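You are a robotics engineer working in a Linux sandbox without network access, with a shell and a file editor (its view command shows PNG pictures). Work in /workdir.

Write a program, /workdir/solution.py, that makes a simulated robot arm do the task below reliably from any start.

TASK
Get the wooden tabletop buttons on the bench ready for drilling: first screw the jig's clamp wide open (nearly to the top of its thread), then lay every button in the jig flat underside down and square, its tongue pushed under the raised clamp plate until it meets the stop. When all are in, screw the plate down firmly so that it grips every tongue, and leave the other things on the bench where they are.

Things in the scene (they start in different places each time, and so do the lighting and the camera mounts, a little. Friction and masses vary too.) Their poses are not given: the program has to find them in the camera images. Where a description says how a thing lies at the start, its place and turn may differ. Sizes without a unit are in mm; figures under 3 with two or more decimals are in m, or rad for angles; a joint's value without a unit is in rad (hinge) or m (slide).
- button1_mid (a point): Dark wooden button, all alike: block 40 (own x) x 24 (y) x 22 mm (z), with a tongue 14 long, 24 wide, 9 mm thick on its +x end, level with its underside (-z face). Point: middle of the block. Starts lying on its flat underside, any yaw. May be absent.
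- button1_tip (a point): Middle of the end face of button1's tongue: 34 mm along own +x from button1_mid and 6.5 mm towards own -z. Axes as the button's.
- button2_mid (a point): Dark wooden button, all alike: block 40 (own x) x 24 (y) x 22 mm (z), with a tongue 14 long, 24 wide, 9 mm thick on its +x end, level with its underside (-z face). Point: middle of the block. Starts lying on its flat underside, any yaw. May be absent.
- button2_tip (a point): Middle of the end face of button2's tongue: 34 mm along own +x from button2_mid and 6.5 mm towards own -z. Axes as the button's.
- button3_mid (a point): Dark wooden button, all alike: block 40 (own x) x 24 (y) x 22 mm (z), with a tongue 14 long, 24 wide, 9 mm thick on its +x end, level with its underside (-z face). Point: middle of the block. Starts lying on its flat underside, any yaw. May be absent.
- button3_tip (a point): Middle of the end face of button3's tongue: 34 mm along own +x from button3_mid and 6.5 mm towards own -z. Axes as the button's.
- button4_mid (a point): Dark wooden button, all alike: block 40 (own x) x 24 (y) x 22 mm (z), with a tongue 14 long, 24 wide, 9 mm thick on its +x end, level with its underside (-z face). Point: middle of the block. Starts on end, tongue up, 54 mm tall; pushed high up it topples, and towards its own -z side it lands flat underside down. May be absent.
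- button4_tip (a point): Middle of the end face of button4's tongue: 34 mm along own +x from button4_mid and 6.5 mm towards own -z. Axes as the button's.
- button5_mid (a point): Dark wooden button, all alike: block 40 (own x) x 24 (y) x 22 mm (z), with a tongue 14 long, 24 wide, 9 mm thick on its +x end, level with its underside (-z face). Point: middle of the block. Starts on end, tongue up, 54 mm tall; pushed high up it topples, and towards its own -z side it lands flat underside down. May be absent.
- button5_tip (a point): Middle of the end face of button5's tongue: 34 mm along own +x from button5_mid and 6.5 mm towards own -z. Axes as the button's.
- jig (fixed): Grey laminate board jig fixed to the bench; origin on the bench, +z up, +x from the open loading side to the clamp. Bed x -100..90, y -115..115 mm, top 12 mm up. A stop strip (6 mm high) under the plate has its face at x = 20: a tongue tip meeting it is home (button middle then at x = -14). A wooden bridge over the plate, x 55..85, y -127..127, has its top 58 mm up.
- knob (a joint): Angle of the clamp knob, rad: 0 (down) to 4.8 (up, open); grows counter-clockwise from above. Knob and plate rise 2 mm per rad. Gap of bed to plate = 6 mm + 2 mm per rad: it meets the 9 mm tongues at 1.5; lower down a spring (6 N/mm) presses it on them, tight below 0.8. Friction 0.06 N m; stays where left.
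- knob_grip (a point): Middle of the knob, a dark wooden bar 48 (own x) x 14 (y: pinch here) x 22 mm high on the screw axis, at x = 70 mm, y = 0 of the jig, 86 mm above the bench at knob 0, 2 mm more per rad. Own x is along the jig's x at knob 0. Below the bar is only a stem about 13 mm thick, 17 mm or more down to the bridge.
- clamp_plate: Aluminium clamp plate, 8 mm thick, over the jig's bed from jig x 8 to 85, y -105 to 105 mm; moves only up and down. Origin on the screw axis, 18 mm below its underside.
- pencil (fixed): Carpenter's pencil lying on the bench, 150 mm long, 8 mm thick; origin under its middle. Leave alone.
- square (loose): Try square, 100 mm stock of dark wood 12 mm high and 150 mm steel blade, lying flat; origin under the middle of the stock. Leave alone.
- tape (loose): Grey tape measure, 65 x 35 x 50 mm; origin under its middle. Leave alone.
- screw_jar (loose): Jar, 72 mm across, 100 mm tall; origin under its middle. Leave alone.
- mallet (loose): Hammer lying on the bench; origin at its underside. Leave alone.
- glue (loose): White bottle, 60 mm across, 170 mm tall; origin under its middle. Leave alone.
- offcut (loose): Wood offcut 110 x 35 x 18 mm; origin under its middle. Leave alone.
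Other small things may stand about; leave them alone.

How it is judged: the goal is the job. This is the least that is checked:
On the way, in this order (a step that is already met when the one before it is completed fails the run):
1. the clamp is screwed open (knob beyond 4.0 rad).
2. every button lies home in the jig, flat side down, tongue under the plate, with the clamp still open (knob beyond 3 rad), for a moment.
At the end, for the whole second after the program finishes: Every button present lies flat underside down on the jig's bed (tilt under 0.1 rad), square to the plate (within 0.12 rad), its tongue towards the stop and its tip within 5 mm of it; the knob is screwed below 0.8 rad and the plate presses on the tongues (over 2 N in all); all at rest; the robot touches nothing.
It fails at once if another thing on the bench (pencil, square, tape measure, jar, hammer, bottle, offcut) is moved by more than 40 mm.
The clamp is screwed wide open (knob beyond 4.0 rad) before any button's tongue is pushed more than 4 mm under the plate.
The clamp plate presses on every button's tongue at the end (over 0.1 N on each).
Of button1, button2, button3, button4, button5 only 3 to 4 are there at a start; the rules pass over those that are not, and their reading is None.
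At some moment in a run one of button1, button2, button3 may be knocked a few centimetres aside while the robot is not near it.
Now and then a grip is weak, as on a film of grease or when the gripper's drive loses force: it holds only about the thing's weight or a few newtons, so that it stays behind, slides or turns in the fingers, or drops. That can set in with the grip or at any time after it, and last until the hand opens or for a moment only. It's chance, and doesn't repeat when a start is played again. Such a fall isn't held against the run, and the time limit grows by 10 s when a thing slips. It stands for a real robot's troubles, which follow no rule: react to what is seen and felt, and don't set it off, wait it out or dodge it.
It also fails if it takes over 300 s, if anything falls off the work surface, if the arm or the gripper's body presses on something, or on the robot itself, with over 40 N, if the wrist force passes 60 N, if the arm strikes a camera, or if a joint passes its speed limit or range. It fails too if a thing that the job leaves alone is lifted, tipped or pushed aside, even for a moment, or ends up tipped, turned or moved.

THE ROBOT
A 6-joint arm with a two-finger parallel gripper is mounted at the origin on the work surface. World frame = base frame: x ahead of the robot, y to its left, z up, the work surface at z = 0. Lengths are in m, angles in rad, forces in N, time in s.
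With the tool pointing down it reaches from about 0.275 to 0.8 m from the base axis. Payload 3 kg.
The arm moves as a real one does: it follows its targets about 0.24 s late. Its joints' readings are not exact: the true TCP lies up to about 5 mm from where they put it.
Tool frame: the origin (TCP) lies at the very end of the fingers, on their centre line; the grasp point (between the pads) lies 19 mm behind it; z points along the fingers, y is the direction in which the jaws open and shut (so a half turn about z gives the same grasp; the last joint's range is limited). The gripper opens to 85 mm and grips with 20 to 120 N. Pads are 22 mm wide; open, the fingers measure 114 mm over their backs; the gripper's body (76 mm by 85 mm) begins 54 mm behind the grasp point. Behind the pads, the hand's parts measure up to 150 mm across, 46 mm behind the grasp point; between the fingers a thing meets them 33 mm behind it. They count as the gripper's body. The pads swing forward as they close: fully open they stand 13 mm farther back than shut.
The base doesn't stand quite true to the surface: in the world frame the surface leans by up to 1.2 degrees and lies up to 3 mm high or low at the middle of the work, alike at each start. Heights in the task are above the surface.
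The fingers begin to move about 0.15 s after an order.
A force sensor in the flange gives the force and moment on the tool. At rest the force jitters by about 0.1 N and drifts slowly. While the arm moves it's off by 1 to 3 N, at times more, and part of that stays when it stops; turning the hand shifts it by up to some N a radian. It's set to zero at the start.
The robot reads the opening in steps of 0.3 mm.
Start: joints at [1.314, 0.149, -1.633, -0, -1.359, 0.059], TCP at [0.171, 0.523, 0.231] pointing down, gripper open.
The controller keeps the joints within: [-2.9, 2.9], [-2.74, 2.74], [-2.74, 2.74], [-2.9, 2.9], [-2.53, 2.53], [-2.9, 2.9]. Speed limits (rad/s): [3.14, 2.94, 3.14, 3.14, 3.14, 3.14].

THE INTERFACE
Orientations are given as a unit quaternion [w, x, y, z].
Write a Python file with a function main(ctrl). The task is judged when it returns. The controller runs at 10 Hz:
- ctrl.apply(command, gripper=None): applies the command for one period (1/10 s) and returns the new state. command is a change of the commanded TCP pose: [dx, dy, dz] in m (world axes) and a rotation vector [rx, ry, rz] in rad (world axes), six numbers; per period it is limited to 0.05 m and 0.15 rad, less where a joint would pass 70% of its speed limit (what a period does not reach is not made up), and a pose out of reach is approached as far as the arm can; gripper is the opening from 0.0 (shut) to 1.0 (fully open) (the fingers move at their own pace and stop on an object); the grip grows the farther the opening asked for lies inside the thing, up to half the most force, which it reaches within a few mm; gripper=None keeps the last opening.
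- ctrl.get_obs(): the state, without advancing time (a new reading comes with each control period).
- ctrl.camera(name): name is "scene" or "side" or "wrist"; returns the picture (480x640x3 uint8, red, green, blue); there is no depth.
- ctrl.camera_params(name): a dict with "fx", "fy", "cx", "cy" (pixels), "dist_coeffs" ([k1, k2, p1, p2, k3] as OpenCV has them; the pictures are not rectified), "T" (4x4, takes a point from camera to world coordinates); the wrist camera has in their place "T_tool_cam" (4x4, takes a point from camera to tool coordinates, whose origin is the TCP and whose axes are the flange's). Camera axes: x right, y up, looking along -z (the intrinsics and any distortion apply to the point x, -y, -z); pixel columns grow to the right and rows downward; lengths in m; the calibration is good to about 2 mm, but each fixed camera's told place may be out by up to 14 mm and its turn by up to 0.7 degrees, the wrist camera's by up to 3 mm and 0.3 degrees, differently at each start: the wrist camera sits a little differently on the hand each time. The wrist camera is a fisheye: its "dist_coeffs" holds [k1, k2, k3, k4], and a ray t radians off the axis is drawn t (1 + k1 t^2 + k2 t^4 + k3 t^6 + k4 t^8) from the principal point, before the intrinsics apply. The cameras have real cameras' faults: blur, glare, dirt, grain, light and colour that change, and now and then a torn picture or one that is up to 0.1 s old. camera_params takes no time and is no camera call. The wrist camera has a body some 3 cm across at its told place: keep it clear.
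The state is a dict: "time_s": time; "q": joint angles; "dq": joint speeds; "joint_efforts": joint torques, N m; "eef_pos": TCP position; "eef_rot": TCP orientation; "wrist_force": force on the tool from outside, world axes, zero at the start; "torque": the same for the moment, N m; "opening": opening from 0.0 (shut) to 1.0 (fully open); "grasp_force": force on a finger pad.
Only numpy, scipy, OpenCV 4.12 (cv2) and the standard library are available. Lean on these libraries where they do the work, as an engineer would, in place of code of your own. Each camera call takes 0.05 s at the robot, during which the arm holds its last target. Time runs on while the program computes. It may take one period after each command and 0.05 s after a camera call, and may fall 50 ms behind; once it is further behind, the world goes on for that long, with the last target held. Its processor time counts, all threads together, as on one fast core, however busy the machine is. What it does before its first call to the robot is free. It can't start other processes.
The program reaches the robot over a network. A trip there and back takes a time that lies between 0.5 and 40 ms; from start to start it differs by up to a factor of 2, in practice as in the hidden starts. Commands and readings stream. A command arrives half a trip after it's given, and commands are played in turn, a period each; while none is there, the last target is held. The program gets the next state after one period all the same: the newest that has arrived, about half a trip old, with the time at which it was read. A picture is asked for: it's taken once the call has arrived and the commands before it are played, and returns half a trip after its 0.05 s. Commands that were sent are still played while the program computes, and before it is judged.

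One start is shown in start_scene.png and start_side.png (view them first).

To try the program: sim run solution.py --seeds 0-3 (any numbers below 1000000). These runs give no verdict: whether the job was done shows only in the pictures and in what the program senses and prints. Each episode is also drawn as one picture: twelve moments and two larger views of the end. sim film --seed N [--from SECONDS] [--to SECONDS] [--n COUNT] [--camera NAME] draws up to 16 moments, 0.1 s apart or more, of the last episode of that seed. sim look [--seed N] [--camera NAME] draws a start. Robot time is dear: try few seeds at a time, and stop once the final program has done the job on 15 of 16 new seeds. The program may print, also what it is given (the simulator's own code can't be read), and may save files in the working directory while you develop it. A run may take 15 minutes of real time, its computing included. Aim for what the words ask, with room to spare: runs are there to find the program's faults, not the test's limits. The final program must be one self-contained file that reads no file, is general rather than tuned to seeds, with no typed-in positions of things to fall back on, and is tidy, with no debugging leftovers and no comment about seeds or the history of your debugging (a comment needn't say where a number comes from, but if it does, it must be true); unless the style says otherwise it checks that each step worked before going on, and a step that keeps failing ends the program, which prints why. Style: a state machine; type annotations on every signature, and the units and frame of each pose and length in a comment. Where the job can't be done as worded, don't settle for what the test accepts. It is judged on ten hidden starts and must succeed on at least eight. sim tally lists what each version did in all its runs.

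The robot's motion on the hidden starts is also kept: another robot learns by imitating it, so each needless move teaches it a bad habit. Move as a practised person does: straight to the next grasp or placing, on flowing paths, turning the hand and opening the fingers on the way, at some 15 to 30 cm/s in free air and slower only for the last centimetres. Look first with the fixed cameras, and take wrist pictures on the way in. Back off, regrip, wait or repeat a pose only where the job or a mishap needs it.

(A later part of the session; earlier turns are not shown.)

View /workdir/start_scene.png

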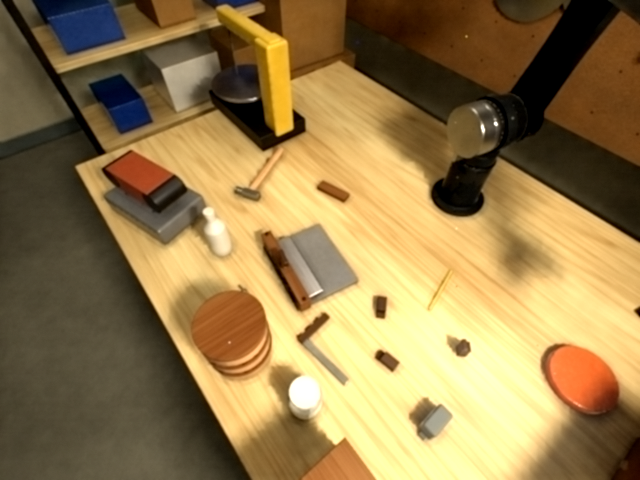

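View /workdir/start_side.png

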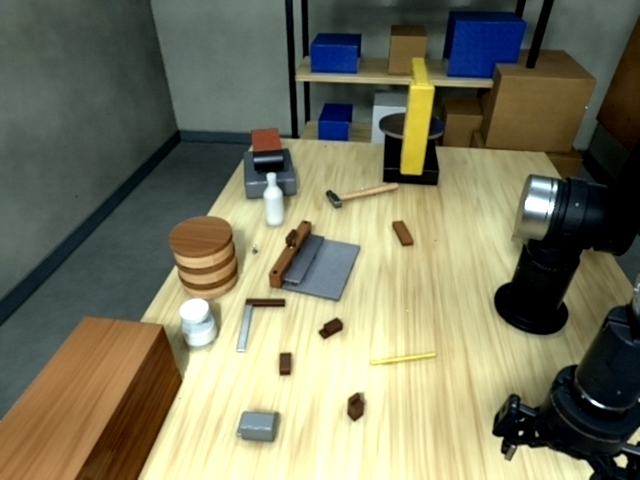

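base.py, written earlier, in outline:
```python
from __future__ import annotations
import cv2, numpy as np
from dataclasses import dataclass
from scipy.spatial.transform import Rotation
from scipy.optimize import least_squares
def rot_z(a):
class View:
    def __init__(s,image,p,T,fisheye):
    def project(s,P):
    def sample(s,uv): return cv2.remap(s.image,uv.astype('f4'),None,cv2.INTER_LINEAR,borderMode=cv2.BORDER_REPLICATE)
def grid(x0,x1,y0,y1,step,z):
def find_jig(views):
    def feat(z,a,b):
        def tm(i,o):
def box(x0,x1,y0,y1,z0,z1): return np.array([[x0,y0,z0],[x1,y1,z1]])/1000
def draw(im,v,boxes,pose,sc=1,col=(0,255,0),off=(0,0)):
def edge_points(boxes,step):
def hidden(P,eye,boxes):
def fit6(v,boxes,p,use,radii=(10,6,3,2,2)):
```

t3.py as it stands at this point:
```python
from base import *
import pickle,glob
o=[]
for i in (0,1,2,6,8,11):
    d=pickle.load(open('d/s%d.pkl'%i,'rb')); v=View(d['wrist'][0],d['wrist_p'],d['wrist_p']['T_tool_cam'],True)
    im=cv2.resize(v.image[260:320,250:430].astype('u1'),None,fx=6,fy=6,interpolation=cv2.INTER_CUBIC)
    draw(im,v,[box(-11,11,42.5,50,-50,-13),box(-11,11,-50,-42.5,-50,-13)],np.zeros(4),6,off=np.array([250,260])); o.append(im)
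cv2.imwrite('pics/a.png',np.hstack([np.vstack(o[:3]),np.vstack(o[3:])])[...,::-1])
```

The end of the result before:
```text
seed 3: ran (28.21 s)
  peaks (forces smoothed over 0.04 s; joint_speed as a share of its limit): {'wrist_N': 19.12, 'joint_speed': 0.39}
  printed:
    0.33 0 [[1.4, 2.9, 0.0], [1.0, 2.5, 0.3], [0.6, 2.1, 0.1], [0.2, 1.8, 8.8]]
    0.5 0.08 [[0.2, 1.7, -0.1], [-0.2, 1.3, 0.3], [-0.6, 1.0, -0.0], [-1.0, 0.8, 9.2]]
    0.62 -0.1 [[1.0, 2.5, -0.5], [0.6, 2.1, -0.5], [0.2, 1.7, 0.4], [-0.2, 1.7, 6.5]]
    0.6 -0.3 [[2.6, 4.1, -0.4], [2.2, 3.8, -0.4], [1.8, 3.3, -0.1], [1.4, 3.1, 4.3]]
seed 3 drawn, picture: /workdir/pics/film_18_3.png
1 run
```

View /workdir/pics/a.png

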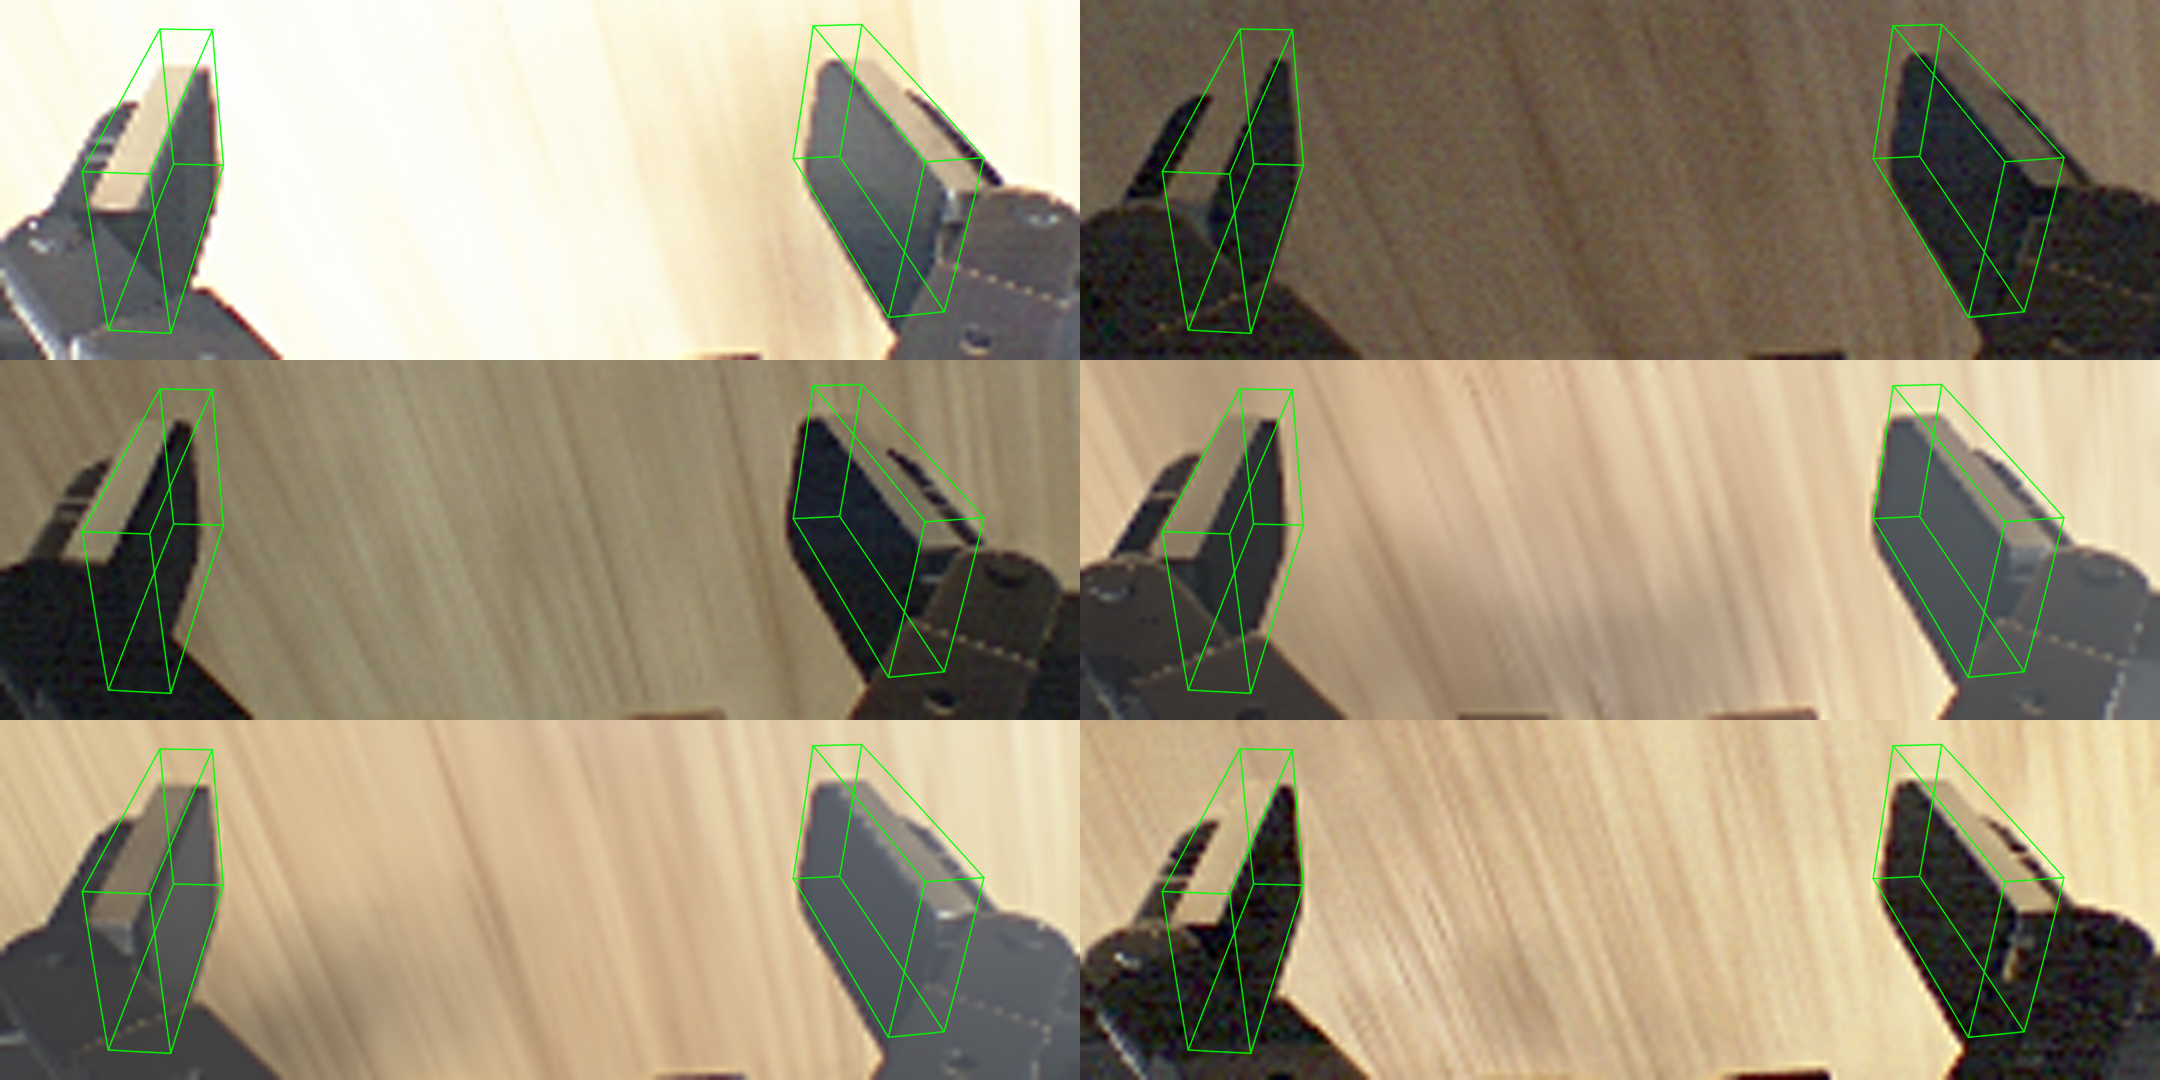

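```bash
cd /workdir; cat > p1.py <<'E'
"""Load the tabletop buttons into the drilling jig and clamp them.

Units are m, rad, N and s unless a comment says otherwise.  Frames:
  bench   the world frame levelled to the work surface, which is its z = 0
  jig     origin on the bench, +x from the loading side to the clamp
  button  origin on the support under the block's middle, z up, x its heading
  tool    origin at the TCP, z along the fingers, y along the jaws' travel
A thing's pose is [x, y, z, yaw] and the hand's [x, y, z, yaw, lean], both in the
bench frame.  The hand's yaw is the heading of tool x (the camera's side), and a
positive lean tips the wrist towards that heading.
"""
from __future__ import annotations

import itertools
from collections import Counter
from collections.abc import Callable, Sequence
from dataclasses import dataclass
from enum import Enum, auto
from typing import Any

import cv2
import numpy as np
from numpy.lib.stride_tricks import sliding_window_view
from scipy import ndimage
from scipy.optimize import least_squares
from scipy.spatial.transform import Rotation

cv2.setNumThreads(1)
Array = np.ndarray
MM = 0.001


# ------------------------------------------------------------------ geometry

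def box(x0: float, x1: float, y0: float, y1: float, z0: float, z1: float) -> Array:
    """Low and high corner (m) of a box given in mm, in its owner's frame."""
    return np.sort([[x0, y0, z0], [x1, y1, z1]], axis=0) * MM


def rot_z(angle: float) -> Array:
    c, s = np.cos(angle), np.sin(angle)
    return np.array([[c, -s, 0.0], [s, c, 0.0], [0.0, 0.0, 1.0]])


def wrap(angle: float, period: float = 2 * np.pi) -> float:
    return (angle + period / 2) % period - period / 2


def to_bench(pose: Array, points: Array | Sequence[float]) -> Array:
    """Points (m) from the frame of the thing at `pose` to the bench frame."""
    return np.asarray(points) @ rot_z(pose[3]).T + pose[:3]


def to_local(pose: Array, points: Array) -> Array:
    """Points (m) from the bench frame to the frame of the thing at `pose`."""
    return (points - pose[:3]) @ rot_z(pose[3])


def compose(pose: Array, local: Array | Sequence[float]) -> Array:
    """Bench pose of `local`, a pose (m, rad) in the frame of the thing at `pose`."""
    return np.r_[to_bench(pose, local[:3]), pose[3] + local[3]]


def relative(pose: Array, other: Array) -> Array:
    """The bench pose `other` in the frame of the thing at `pose` (m, rad)."""
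    return np.r_[to_local(pose, other[:3]), wrap(other[3] - pose[3])]


def plane_grid(area: Sequence[float], step: float, z: float) -> Array:
    """Level raster of points over area = (x0, x1, y0, y1), rows along y (m)."""
    x, y = np.meshgrid(np.arange(area[0], area[1] + step / 2, step),
                       np.arange(area[2], area[3] + step / 2, step))
    return np.stack([x, y, np.full_like(x, z)], axis=-1)


def corners(solid: Array) -> Array:
    return np.array(list(itertools.product(*solid.T)))


def inside(points: Array, solids: Sequence[Array], margin: float = 0.0) -> Array:
    """Which points lie within `margin` (m) of a box, all in one frame."""
    return np.any([((points > low - margin) & (points < high + margin)).all(-1)
                   for low, high in solids], axis=0)


def rays_hit(starts: Array, directions: Array, solids: Sequence[Array]) -> Array:
    """Which rays pass through the inside of a box, all in one frame."""
    hit = np.zeros(len(starts), bool)
    for low, high in solids:
        a = (low + 1e-5 - starts) / (directions + 1e-12)
        b = (high - 1e-5 - starts) / (directions + 1e-12)
        hit |= np.minimum(a, b).max(1).clip(0) < np.maximum(a, b).min(1)
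    return hit


# -------------------------------------------------------------------- models

# The bench frame in the world frame (rad, m), from touching the surface with the arm.
BENCH_TILT = Rotation.from_rotvec([-0.0061, 0.0022, 0.0])
BENCH_ORIGIN = np.array([0.0, 0.0, 0.00255])
WORK_AREA = (0.15, 0.85, -0.55, 0.55)   # m, bench: x0, x1, y0, y1 of what is searched
REACH = (0.275, 0.79)                   # m from the base axis, tool pointing down

# Jig frame, m.
BED = box(-100, 90, -115, 115, 0, 12)
BRIDGE = [box(55, 85, -127, 127, 42, 58),
          box(55, 85, 111, 127, 0, 42), box(55, 85, -127, -111, 0, 42)]
BED_TOP = 12 * MM
HOME_X = -14 * MM           # middle of a button whose tongue meets the stop
KNOB_X = 70 * MM
KNOB_Z = 86 * MM            # middle of the bar at knob angle 0
SCREW_LEAD = 2 * MM         # rise per rad
KNOB_BAR = box(-23.5, 23.5, -6.5, 6.5, -10, 10)     # knob frame, less its rounded edges


class Rest(Enum):
    """The face a button rests on."""
    FLAT = auto()       # underside down, heading along the tongue
    END = auto()        # tongue up, heading where the underside faces
    BACK = auto()       # underside up
    LEFT = auto()       # on a side, underside facing left of the tongue
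    RIGHT = auto()      # on a side, underside facing right of the tongue


# Block and tongue, button frame.
BUTTON = {
    Rest.FLAT: [box(-20, 20, -12, 12, 0, 22), box(20, 34, -12, 12, 0, 9)],
    Rest.END: [box(-11, 11, -12, 12, 0, 40), box(2, 11, -12, 12, 40, 54)],
    Rest.BACK: [box(-20, 20, -12, 12, 0, 22), box(20, 34, -12, 12, 13, 22)],
    Rest.LEFT: [box(-20, 20, -11, 11, 0, 24), box(20, 34, 2, 11, 0, 24)],
    Rest.RIGHT: [box(-20, 20, -11, 11, 0, 24), box(20, 34, -11, -2, 0, 24)],
}


def jig_solids(knob: float) -> list[Array]:
    """Bed, bridge and plate (m, jig frame) at a knob angle (rad)."""
    return [BED, *BRIDGE, box(8, 85, -105, 105, 18, 26) + [0, 0, SCREW_LEAD * knob]]


def knob_pose(jig: Array, knob: float) -> Array:
    """Bench pose (m, rad) of the middle of the knob's bar."""
    return compose(jig, [KNOB_X, 0.0, KNOB_Z + SCREW_LEAD * knob, knob])


def hand_solids(gap: float) -> list[Array]:
    """Body, pads, fingers and linkage (m, tool frame) with the jaws `gap` (m) apart."""
    half = gap / 2 / MM
    solids = [box(-38, 38, -43, 43, -135, -73)]
    for side in (-1, 1):
        solids += [box(-11, 11, side * half, side * (half + 8), -12, 0),
                   box(-11, 11, side * half, side * (half + 15), -42, -12),
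                   box(-18, 18, side * half, side * (half + 30), -60, -42),
                   box(-19, 19, 0, side * (62 + 0.3 * half), -110, -60)]
    return solids


# ------------------------------------------------------------------- cameras

class View:
    """A picture with its camera's pose: `eye` (m) and `axes` (OpenCV's), bench frame."""

    def __init__(self, image: Array, params: dict[str, Any], turn: Array, origin: Array,
                 gap: float | None = None) -> None:
        """`turn` and `origin` (m) place the camera's parent frame in the bench frame.

        The parent is the world or, if the jaws' `gap` (m) is given, the tool.
        """
        self.matrix = np.array([[params["fx"], 0, params["cx"]],
                                [0, params["fy"], params["cy"]], [0, 0, 1.0]])
        self.distortion = np.asarray(params["dist_coeffs"], float)
        self.turn, self.origin, self.gap = turn, origin, gap
        mount = np.asarray(params["T" if gap is None else "T_tool_cam"])
        self.axes = turn @ mount[:3, :3] * [1, -1, -1]
        self.eye = turn @ mount[:3, 3] + origin
        if gap is None and self.distortion.any():
            image = cv2.undistort(image, self.matrix, self.distortion)
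        self.image = image.astype(np.float32)

    def project(self, points: Array) -> Array:
        """Pixels of points (m, bench)."""
        rays = (points.reshape(-1, 3) - self.eye) @ self.axes
        flat = rays[:, :2] / rays[:, 2:].clip(1e-3)
        if self.gap is None:
            pixels = flat * np.diag(self.matrix)[:2] + self.matrix[:2, 2]
        else:
            pixels = cv2.fisheye.distortPoints(flat[None], self.matrix, self.distortion)
        return pixels.reshape(*points.shape[:-1], 2)

    def sample(self, pixels: Array) -> Array:
        return cv2.remap(self.image, pixels.astype(np.float32), None, cv2.INTER_LINEAR,
                         borderMode=cv2.BORDER_REPLICATE)

    def colours(self, raster: Array) -> Array:
        """The picture redrawn on a raster of points (m, bench)."""
        return self.sample(self.project(raster))

    def behind_hand(self, points: Array) -> Array:
        """Which points (m, bench) the hand hides from the wrist camera."""
        if self.gap is None:
            return np.zeros(len(points), bool)
        solids = [solid + [[-2 * MM], [2 * MM]] for solid in hand_solids(self.gap)]
        return rays_hit((points - self.origin) @ self.turn, (self.eye - points) @ self.turn,
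                        solids)


# ----------------------------------------------------------- outline fitting

def outline(view: View, solids: Sequence[Array], pose: Array, step: float,
            one_colour: bool) -> tuple[Array, Array]:
    """Points `step` (m) apart on a model's visible outline, and its tangents (own frame)."""
    eye = to_local(pose, view.eye)
    points, tangents = [], []
    for solid in solids:
        facing = np.array([eye < solid[0], eye > solid[1]])
        for axis, i, j in itertools.product(range(3), range(2), range(2)):
            a, b = (axis + 1) % 3, (axis + 2) % 3
            count = int((solid[1, axis] - solid[0, axis]) / step)
            if count and facing[i, a] != facing[j, b]:
                edge = np.empty((count, 3))
                edge[:, axis] = np.linspace(*solid[:, axis], 2 * count + 1)[1::2]
                edge[:, a], edge[:, b] = solid[i, a], solid[j, b]
                points.append(edge)
                tangents.append(np.tile(np.eye(3)[axis], (count, 1)))
    points, tangents = np.vstack(points), np.vstack(tangents)
    unseen = rays_hit(points, eye - points, solids) | view.behind_hand(to_bench(pose, points))
    if one_colour:
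        unseen |= rays_hit(points, points - eye, solids)
    return points[~unseen], tangents[~unseen]


def edge_profiles(view: View, pose: Array, points: Array, tangents: Array,
                  offsets: Array) -> tuple[Array, Array]:
    """Edge strength (0..1) at `offsets` (px) across an outline, and d(offset)/d(pose)."""
    small = 1e-4
    pixels = view.project(to_bench(pose, points))
    along = view.project(to_bench(pose, points + small * tangents)) - pixels
    normals = along[:, ::-1] * [1, -1] / np.linalg.norm(along, axis=1, keepdims=True)
    jacobian = np.stack([((view.project(to_bench(pose + change, points)) - pixels)
                          * normals).sum(1) / small for change in small * np.eye(4)], axis=1)
    sides = [view.sample(pixels[:, None] + (offsets + shift)[:, None] * normals[:, None])
             for shift in (-0.8, 0.8)]
    jump = (sides[1] - sides[0]) / (sides[0].mean(1, keepdims=True) + 15)
    shade = jump.mean(2, keepdims=True)     # counts for less than hue, as shadows change it
    strength = np.linalg.norm(2.0 * (jump - shade) + 0.5 * shade, axis=2)
    return strength / (strength + 0.15), jacobian


def fit_outline(view: View, solids: Sequence[Array], pose: Array, doubt: Sequence[float],
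                step: float, one_colour: bool = True) -> tuple[Array, float]:
    """Fit a model to a picture's edges, searching `doubt` (m, m, m, rad) around `pose`.

    Returns the bench pose and the mean edge strength along the outline.
    """
    doubt = np.maximum(doubt, 1e-6)
    support = 0.0
    for radius in (30.0, 2.5, 1.5, 1.5):    # px: one exhaustive search, then refinements
        points, tangents = outline(view, solids, pose, step, one_colour)
        if len(points) < 8:
            return pose, 0.0
        offsets = np.linspace(-radius, radius, 121 if radius > 3 else 21)
        strength, jacobian = edge_profiles(view, pose, points, tangents, offsets)
        jacobian *= doubt
        if radius > 3:
            counts = np.minimum(np.abs(jacobian).max(0) / 1.3, 10).astype(int)
            trials = np.array(list(itertools.product(
                *[np.arange(-n, n + 1) / max(n, 1) for n in counts])), np.float32)
            cells = (trials @ (2 * jacobian.T).astype(np.float32) + 60.5).astype(np.int32)
            cells = cells.clip(0, 120) + 121 * np.arange(len(points), dtype=np.int32)
            change = trials[strength.take(cells).sum(1).argmax()]
        else:
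            found, weight = offsets[strength.argmax(1)], strength.max(1)
            rows = np.vstack([jacobian * weight[:, None], 0.3 * np.eye(4)])
            wanted = np.r_[found * weight, np.zeros(4)]
            change = least_squares(lambda x: rows @ x - wanted, np.zeros(4), lambda x: rows.copy(),
                                   loss="soft_l1", f_scale=0.15, max_nfev=10).x
            support = float(strength[:, len(offsets) // 2].mean())
        pose = pose + change * doubt
    return pose, support


# -------------------------------------------------------------- jig and knob

def find_jig(views: Sequence[View]) -> Array:
    """Rough bench pose (m, rad) of the jig: a grey bed beside a red-brown bridge."""
    step = 6 * MM

    def tint(z: float, first: int, second: int) -> Array:
        total = np.float32(0)
        for view in views:
            logs = np.log(view.colours(plane_grid(WORK_AREA, step, z)) + 8)
            ratio = logs[..., first] - logs[..., second]
            ratio -= np.median(ratio)
            total = total + (ratio / max(np.percentile(ratio, 96), np.float32(0.1))).clip(0, 1)
        return total.astype(np.float32)

    def contrast(image: Array, core: Array, surround: Array) -> Array:
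        ring = surround & ~core
        return cv2.filter2D(image, -1, (core / core.sum() - ring / ring.sum()).astype(np.float32))

    grey, brown = tint(BED_TOP, 2, 0), tint(55 * MM, 0, 1)
    window = plane_grid([-0.18, 0.18, -0.18, 0.18], step, 0.0)
    yaws = np.arange(-np.pi, np.pi, 0.1)
    scores = []
    for yaw in yaws:
        x, y, _ = np.moveaxis(window @ rot_z(yaw) / MM, -1, 0)      # mm, jig frame
        scores.append(contrast(grey, (abs(x + 35) < 65) & (abs(y) < 115),
                               (abs(x + 45) < 75) & (abs(y) < 135))
                      + 0.5 * contrast(brown, (abs(x - 70) < 15) & (abs(y) < 127),
                                       (abs(x - 70) < 40) & (abs(y) < 150)))
    turn, row, column = np.unravel_index(np.argmax(scores), np.shape(scores))
    return np.r_[plane_grid(WORK_AREA, step, 0.0)[row, column], yaws[turn]]


def fit_jig(view: View, jig: Array, knob: float, doubt: Sequence[float]) -> tuple[Array, float]:
    return fit_outline(view, jig_solids(knob), jig, doubt, 6 * MM, one_colour=False)


def read_knob(view: View, jig: Array, expected: float) -> tuple[Array, float]:
    """The bar's bench pose (m, rad), within a quarter turn of `expected`, and its support."""
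    def support(angle: float) -> float:
        pose = knob_pose(jig, angle)
        edges = outline(view, [KNOB_BAR], pose, 2 * MM, True)
        return edge_profiles(view, pose, *edges, np.linspace(-1.5, 1.5, 5))[0].max(1).mean()

    angle = max(expected + np.linspace(-np.pi / 2, np.pi / 2, 24), key=support)
    return fit_outline(view, [KNOB_BAR], knob_pose(jig, angle), [2 * MM, 2 * MM, 0, 0.12],
                       1.5 * MM)


E
cat > dev.py <<'E'
import pickle,glob,time,cv2,numpy as np
from base import draw
np.set_printoptions(precision=4,suppress=True,linewidth=200)
def mk(S):
    Bi=S.BENCH_TILT.inv()
    def fv(im,p): return S.View(im,p,Bi.as_matrix(),Bi.apply(-S.BENCH_ORIGIN))
    def wv(im,p,o,off=np.zeros(3)):
        R=(Bi*S.Rotation.from_quat(o['eef_rot'],scalar_first=True)).as_matrix()
        return S.View(im,p,R,Bi.apply(o['eef_pos']-S.BENCH_ORIGIN)+R@off,o['opening']*.085)
    return fv,wv
E
cat > t4.py <<'E'
from dev import *
import p1 as S
from p1 import *
fv,wv=mk(S)
for i in range(12):
    d=pickle.load(open('d/s%d.pkl'%i,'rb'))
    V=[fv(d[c][0],d[c+'_p']) for c in('scene','side')]
    t=time.time();p=find_jig(V);t1=time.time();F=[fit_jig(v,p,1.6,[.025,.025,0,.1]) for v in V]
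    print(i,p,*[(f[0],round(f[1],2)) for f in F],'%.2f %.2f'%(t1-t,time.time()-t1))
out=[]
for i,f in enumerate(sorted(glob.glob('d/e1_*'))):
    d=pickle.load(open(f,'rb')); p=d['j'].copy(); A=[];b=[]
    for k in (2,3,4,5,6,7):
        v=wv(d['shots'][k][0],d['P']['wrist'],d['shots'][k][1]); t=time.time()
        q,s=fit_jig(v,p,1.6,[.02,.02,.004,.08]); kp,ks=read_knob(v,q,1.6)
        print(k,q,round(s,2),relative(q,kp),round(ks,2),round(time.time()-t,3))
        A.append(np.c_[np.eye(2),-v.turn[:2,:2]]);b.append(kp[:2])
    x=np.linalg.lstsq(np.vstack(A),np.hstack(b))[0];print(x,(np.vstack(A)@x-np.hstack(b))*1e3)
    s=pickle.load(open('d/s%d.pkl'%i,'rb'))
    v=View(s['wrist'][0],s['wrist_p'],np.eye(3),np.r_[x[2:],q[2]],.085)
    X,Z=np.meshgrid(np.arange(-25,25,.1),np.arange(0,-60,-.1))
    r=[]
    for y in(-42.5,42.5):
        im=v.colours(np.stack([X,0*X+y,Z],-1)*MM);im=(im/im.max()*255).astype('u1'); im[::100,::3]=(0,255,0); im[::3,50::100]=(0,255,0); r.append(im)
    out.append(np.vstack(r))
cv2.imwrite('pics/a.png',np.hstack(out)[...,::-1])
E
OMP_NUM_THREADS=1 python3 t4.py
```

View /workdir/pics/a.png

```text
0 [ 0.558  -0.076   0.     -0.2416] (array([ 0.555 , -0.0922, -0.    , -0.2115]), 0.65) (array([ 0.5606, -0.07  , -0.    , -0.2016]), 0.57) 0.26 0.05
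1 [ 0.57   -0.214   0.      0.1584] (array([ 0.5803, -0.211 , -0.    ,  0.1955]), 0.66) (array([ 0.5653, -0.2151, -0.    ,  0.1875]), 0.73) 0.30 0.06
2 [ 0.582  -0.166   0.     -0.1416] (array([ 0.5753, -0.1667, -0.    , -0.1735]), 0.66) (array([ 0.5926, -0.1652,  0.    , -0.1812]), 0.66) 0.33 0.05
3 [ 0.402  -0.28    0.      0.0584] (array([ 0.4126, -0.2766, -0.    ,  0.0373]), 0.56) (array([ 0.4069, -0.2966, -0.    ,  0.0344]), 0.7) 0.35 0.06
4 [ 0.624  -0.148   0.     -0.1416] (array([ 0.6177, -0.1646,  0.    , -0.1677]), 0.58) (array([ 0.6233, -0.145 , -0.    , -0.17  ]), 0.69) 0.38 0.07
5 [ 0.582  -0.262   0.     -0.0416] (array([ 0.5843, -0.2747,  0.    , -0.0824]), 0.71) (array([ 0.579 , -0.2587, -0.    , -0.0956]), 0.61) 0.37 0.06
6 [ 0.456  -0.172   0.     -0.0416] (array([ 0.4707, -0.186 , -0.    , -0.044 ]), 0.47) (array([ 0.4596, -0.1756,  0.    , -0.0639]), 0.69) 0.35 0.06
7 [ 0.54   -0.232   0.     -0.1416] (array([ 0.5382, -0.2296, -0.    , -0.12  ]), 0.61) (array([ 0.557 , -0.2298, -0.    , -0.1066]), 0.68) 0.38 0.05
8 [ 0.588  -0.142   0.     -3.0416] (array([ 0.5847, -0.145 , -0.    , -3.0212]), 0.31) (array([ 0.615 , -0.1475,  0.    , -3.0195]), 0.36) 0.22 0.03
9 [ 0.576  -0.154   0.      0.1584] (array([ 0.574 , -0.1764, -0.    ,  0.1219]), 0.69) (array([ 0.5804, -0.151 , -0.    ,  0.1127]), 0.57) 0.22 0.04
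10 [ 0.48   -0.238   0.     -0.1416] (array([ 0.4825, -0.245 , -0.    , -0.1644]), 0.64) (array([ 0.4789, -0.2328, -0.    , -0.1485]), 0.57) 0.22 0.04
11 [ 0.408  -0.22    0.     -0.2416] (array([ 0.4003, -0.2247, -0.    , -0.1995]), 0.65) (array([ 0.4213, -0.2188, -0.    , -0.2001]), 0.57) 0.23 0.04
2 [ 0.5665 -0.0901  0.0013 -0.2173] 0.6 [ 0.0702 -0.0003  0.0885  1.3323] 0.66 0.147
3 [ 0.5658 -0.0901  0.0001 -0.2159] 0.63 [ 0.07   -0.0006  0.0885  1.3126] 0.73 0.119
4 [ 0.5677 -0.0885  0.0001 -0.2165] 0.62 [0.07   0.0004 0.0888 1.3277] 0.65 0.122
Traceback (most recent call last):
  File "/workdir/t4.py", line 15, in <module>
    q,s=fit_jig(v,p,1.6,[.02,.02,.004,.08]); kp,ks=read_knob(v,q,1.6)
                                                   ~~~~~~~~~^^^^^^^^^
  File "/workdir/p1.py", line 325, in read_knob
    angle = max(expected + np.linspace(-np.pi / 2, np.pi / 2, 24), key=support)
  File "/workdir/p1.py", line 323, in support
    return edge_profiles(view, pose, *edges, np.linspace(-1.5, 1.5, 5))[0].max(1).mean()
           ~~~~~~~~~~~~~^^^^^^^^^^^^^^^^^^^^^^^^^^^^^^^^^^^^^^^^^^^^^^^
  File "/workdir/p1.py", line 235, in edge_profiles
    pixels = view.project(to_bench(pose, points))
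  File "/workdir/p1.py", line 187, in project
    return pixels.reshape(*points.shape[:-1], 2)
           ^^^^^^^^^^^^^^
AttributeError: 'NoneType' object has no attribute 'reshape'
```

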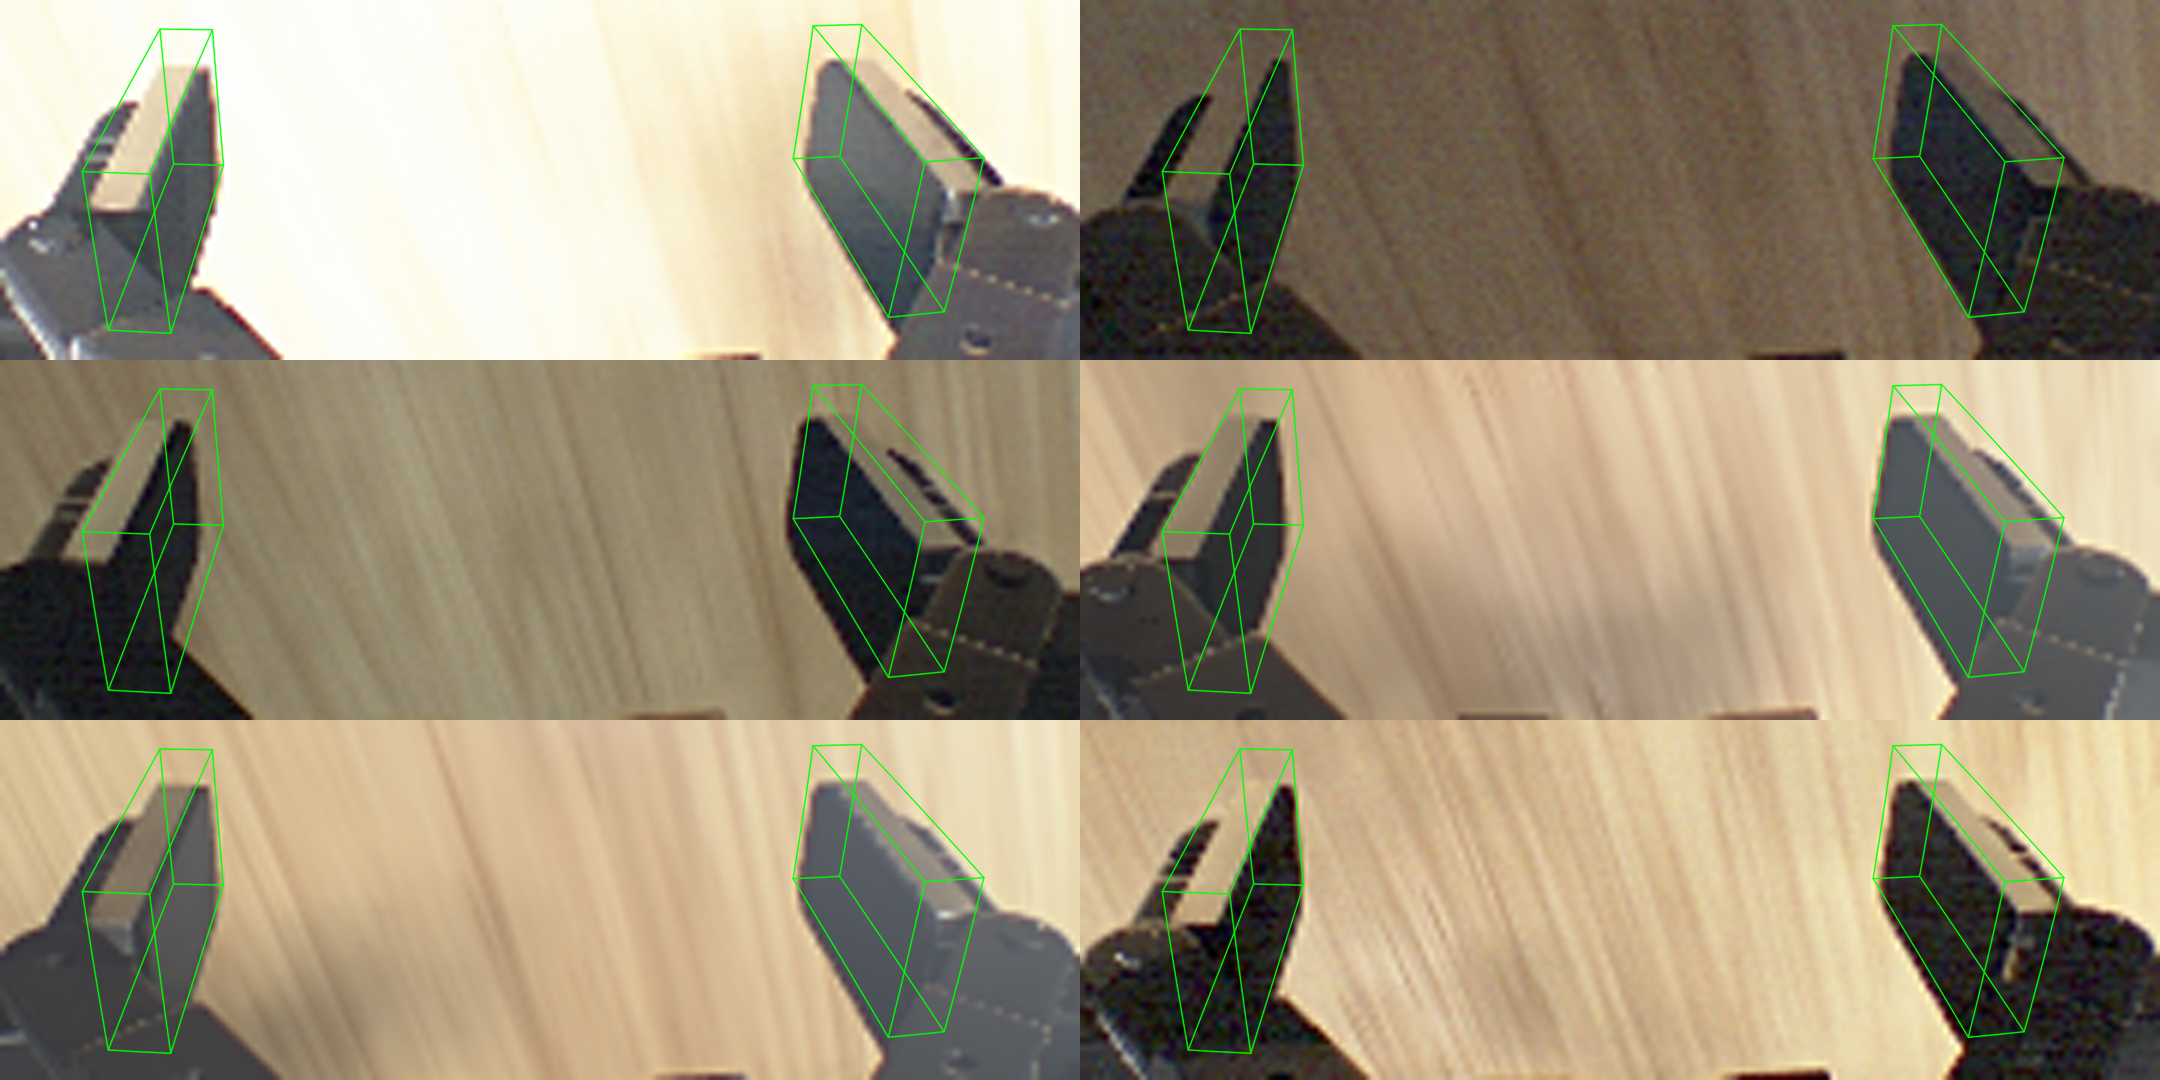

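```bash
cd /workdir; python3 - <<'E'
s=open('p1.py').read()
s=s.replace("""        edges = outline(view, [KNOB_BAR], pose, 2 * MM, True)
        return edge_profiles(view, pose, *edges, np.linspace(-1.5, 1.5, 5))[0].max(1).mean()
""","""        points, tangents = outline(view, [KNOB_BAR], pose, 2 * MM, True)
        if not len(points):
            return 0.0
        strength, _ = edge_profiles(view, pose, points, tangents, np.linspace(-1.5, 1.5, 5))
        return strength.max(1).mean()
""")
s=s.replace("""    turn, row, column = np.unravel_index(np.argmax(scores), np.shape(scores))
    return np.r_[plane_grid(WORK_AREA, step, 0.0)[row, column], yaws[turn]]
""","""    scores = np.array(scores)
    peaks = scores == ndimage.maximum_filter(scores, 9, mode="wrap")
    fits = []
    for turn, row, column in np.argwhere(peaks)[np.argsort(-scores[peaks])[:6]]:
        guess = np.r_[plane_grid(WORK_AREA, step, 0.0)[row, column], yaws[turn]]
        poses, supports = zip(*[fit_jig(view, guess, np.pi / 2, [25 * MM, 25 * MM, 0, 0.1])
                                for view in views])
        fits.append((list(poses), float(np.mean(supports))))
        if fits[-1][1] > 0.52:
            break
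    return max(fits, key=lambda fit: fit[1])
""").replace('''def find_jig(views: Sequence[View]) -> Array:
    """Rough bench pose (m, rad) of the jig: a grey bed beside a red-brown bridge."""
    step = 6 * MM''','''def find_jig(views: Sequence[View]) -> tuple[list[Array], float]:
    """Search for a grey bed beside a red-brown bridge, then check it by its edges.

    Returns the jig's bench pose (m, rad) as each view has it, and the mean edge strength.
    """
    step = 9 * MM''')
open('p1.py','w').write(s)
s=open('t4.py').read()
s=s.replace(";F=[fit_jig(v,p,1.6,[.025,.025,0,.1]) for v in V]",";F=[]").replace("b.append(kp[:2])","b.append(knob_pose(q,0)[:2])")
open('t4.py','w').write(s)
E
OMP_NUM_THREADS=1 python3 t4.py
```

View /workdir/pics/a.png

```text
0 ([array([ 0.5551, -0.092 , -0.    , -0.2128]), array([ 0.5605, -0.0699, -0.    , -0.2024])], 0.6118496358394623) 0.33 0.00
1 ([array([ 0.5803, -0.2112, -0.    ,  0.1947]), array([ 0.5653, -0.2152, -0.    ,  0.1881])], 0.6949926316738129) 0.31 0.00
2 ([array([ 0.5751, -0.1666, -0.    , -0.1712]), array([ 0.5925, -0.165 , -0.    , -0.1802])], 0.6619703769683838) 0.29 0.00
3 ([array([ 0.4126, -0.2766, -0.    ,  0.0376]), array([ 0.4068, -0.2964, -0.    ,  0.035 ])], 0.6306261718273163) 0.28 0.00
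4 ([array([ 0.6177, -0.1644,  0.    , -0.1677]), array([ 0.6232, -0.1452, -0.    , -0.1701])], 0.6361021101474762) 0.29 0.00
5 ([array([ 0.5842, -0.275 ,  0.    , -0.0819]), array([ 0.579 , -0.2587, -0.    , -0.096 ])], 0.6567136943340302) 0.29 0.00
6 ([array([ 0.4707, -0.1862, -0.    , -0.0432]), array([ 0.4596, -0.1757,  0.    , -0.0637])], 0.5812246799468994) 0.29 0.00
7 ([array([ 0.5389, -0.2297, -0.    , -0.1187]), array([ 0.557 , -0.2299, -0.    , -0.1075])], 0.6395798027515411) 0.30 0.00
8 ([array([ 0.647 , -0.1337, -0.    ,  0.1128]), array([ 0.628 , -0.1459,  0.    ,  0.1199])], 0.554319217801094) 0.36 0.00
9 ([array([ 0.5739, -0.1765, -0.    ,  0.1219]), array([ 0.5804, -0.1509, -0.    ,  0.1136])], 0.6319282054901123) 0.30 0.00
10 ([array([ 0.4818, -0.2482, -0.    , -0.1591]), array([ 0.4789, -0.2328, -0.    , -0.1489])], 0.6032690703868866) 0.28 0.00
11 ([array([ 0.401 , -0.2208, -0.    , -0.2023]), array([ 0.4213, -0.2188, -0.    , -0.1995])], 0.6225100457668304) 0.29 0.00
2 [ 0.5665 -0.0901  0.0013 -0.2173] 0.6 [ 0.0702 -0.0003  0.0885  1.3323] 0.66 0.224
3 [ 0.5658 -0.0901  0.0001 -0.2159] 0.63 [ 0.07   -0.0006  0.0885  1.3126] 0.73 0.142
4 [ 0.5677 -0.0885  0.0001 -0.2165] 0.62 [0.07   0.0004 0.0888 1.3277] 0.65 0.141
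5 [ 0.5715 -0.0896  0.0022 -0.2181] 0.6 [0.07   0.     0.0861 0.0292] 0.0 0.089
6 [ 0.5679 -0.0938  0.0017 -0.2183] 0.6 [ 0.0701 -0.0003  0.0888  1.3464] 0.68 0.086
7 [ 0.5666 -0.0904  0.0013 -0.2171] 0.63 [ 0.07   -0.0003  0.0888  1.3397] 0.62 0.179
[ 0.6372 -0.1061  0.0028 -0.    ] [-0.3745 -0.1978  0.3352 -0.3359  0.6927  0.226  -0.274   0.009   0.0703  0.2483 -0.4496  0.0504]
2 [ 0.5678 -0.2214  0.0016  0.1954] 0.64 [0.0692 0.0003 0.0893 1.6702] 0.67 0.146
3 [ 0.567  -0.2217  0.0009  0.1937] 0.69 [0.0703 0.0003 0.0893 1.6612] 0.68 0.142
4 [ 0.5708 -0.2204  0.0018  0.192 ] 0.7 [0.0691 0.0011 0.0893 1.7268] 0.62 0.135
5 [ 0.5736 -0.2233  0.0027  0.1957] 0.65 [0.07   0.     0.0861 0.0292] 0.0 0.106
6 [ 0.5678 -0.2264  0.0021  0.1956] 0.64 [ 0.0694 -0.0004  0.0893  1.669 ] 0.65 0.089
7 [ 0.5678 -0.2214  0.0016  0.1958] 0.62 [0.0695 0.0005 0.0893 1.6755] 0.63 0.175
[ 0.6388 -0.2101  0.0023  0.0025] [-0.3313 -0.1917  0.4213  0.2039  0.1908  0.21   -0.0834 -0.1601  0.1105  0.1674 -0.3078 -0.2296]
2 [ 0.5833 -0.1404 -0.0001 -0.1864] 0.35 [ 0.0667 -0.0013  0.0896  1.5744] 0.33 0.166
3 [ 0.5784 -0.1551 -0.005  -0.1885] 0.49 [ 0.0715 -0.0011  0.0891  1.5182] 0.38 0.134
4 [ 0.5747 -0.1867  0.0003 -0.1835] 0.65 [ 0.071  -0.0004  0.0893  1.5793] 0.63 0.122
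5 [ 0.5792 -0.1879  0.0013 -0.1874] 0.6 [ 0.07    0.      0.0923 -3.1124] 0.0 0.09
6 [ 0.5782 -0.1833  0.0006 -0.1886] 0.42 [0.0673 0.0017 0.0921 3.0402] 0.31 0.078
7 [ 0.5832 -0.1402 -0.0002 -0.1847] 0.35 [0.0718 0.0016 0.0899 1.7514] 0.26 0.162
[ 0.6448 -0.1843 -0.0026  0.0143] [ -2.6566 -17.1431   2.2464  -2.2884  15.8729  15.8912   2.8302   3.3388 -15.6384  17.623   -2.6546 -17.4214]
```

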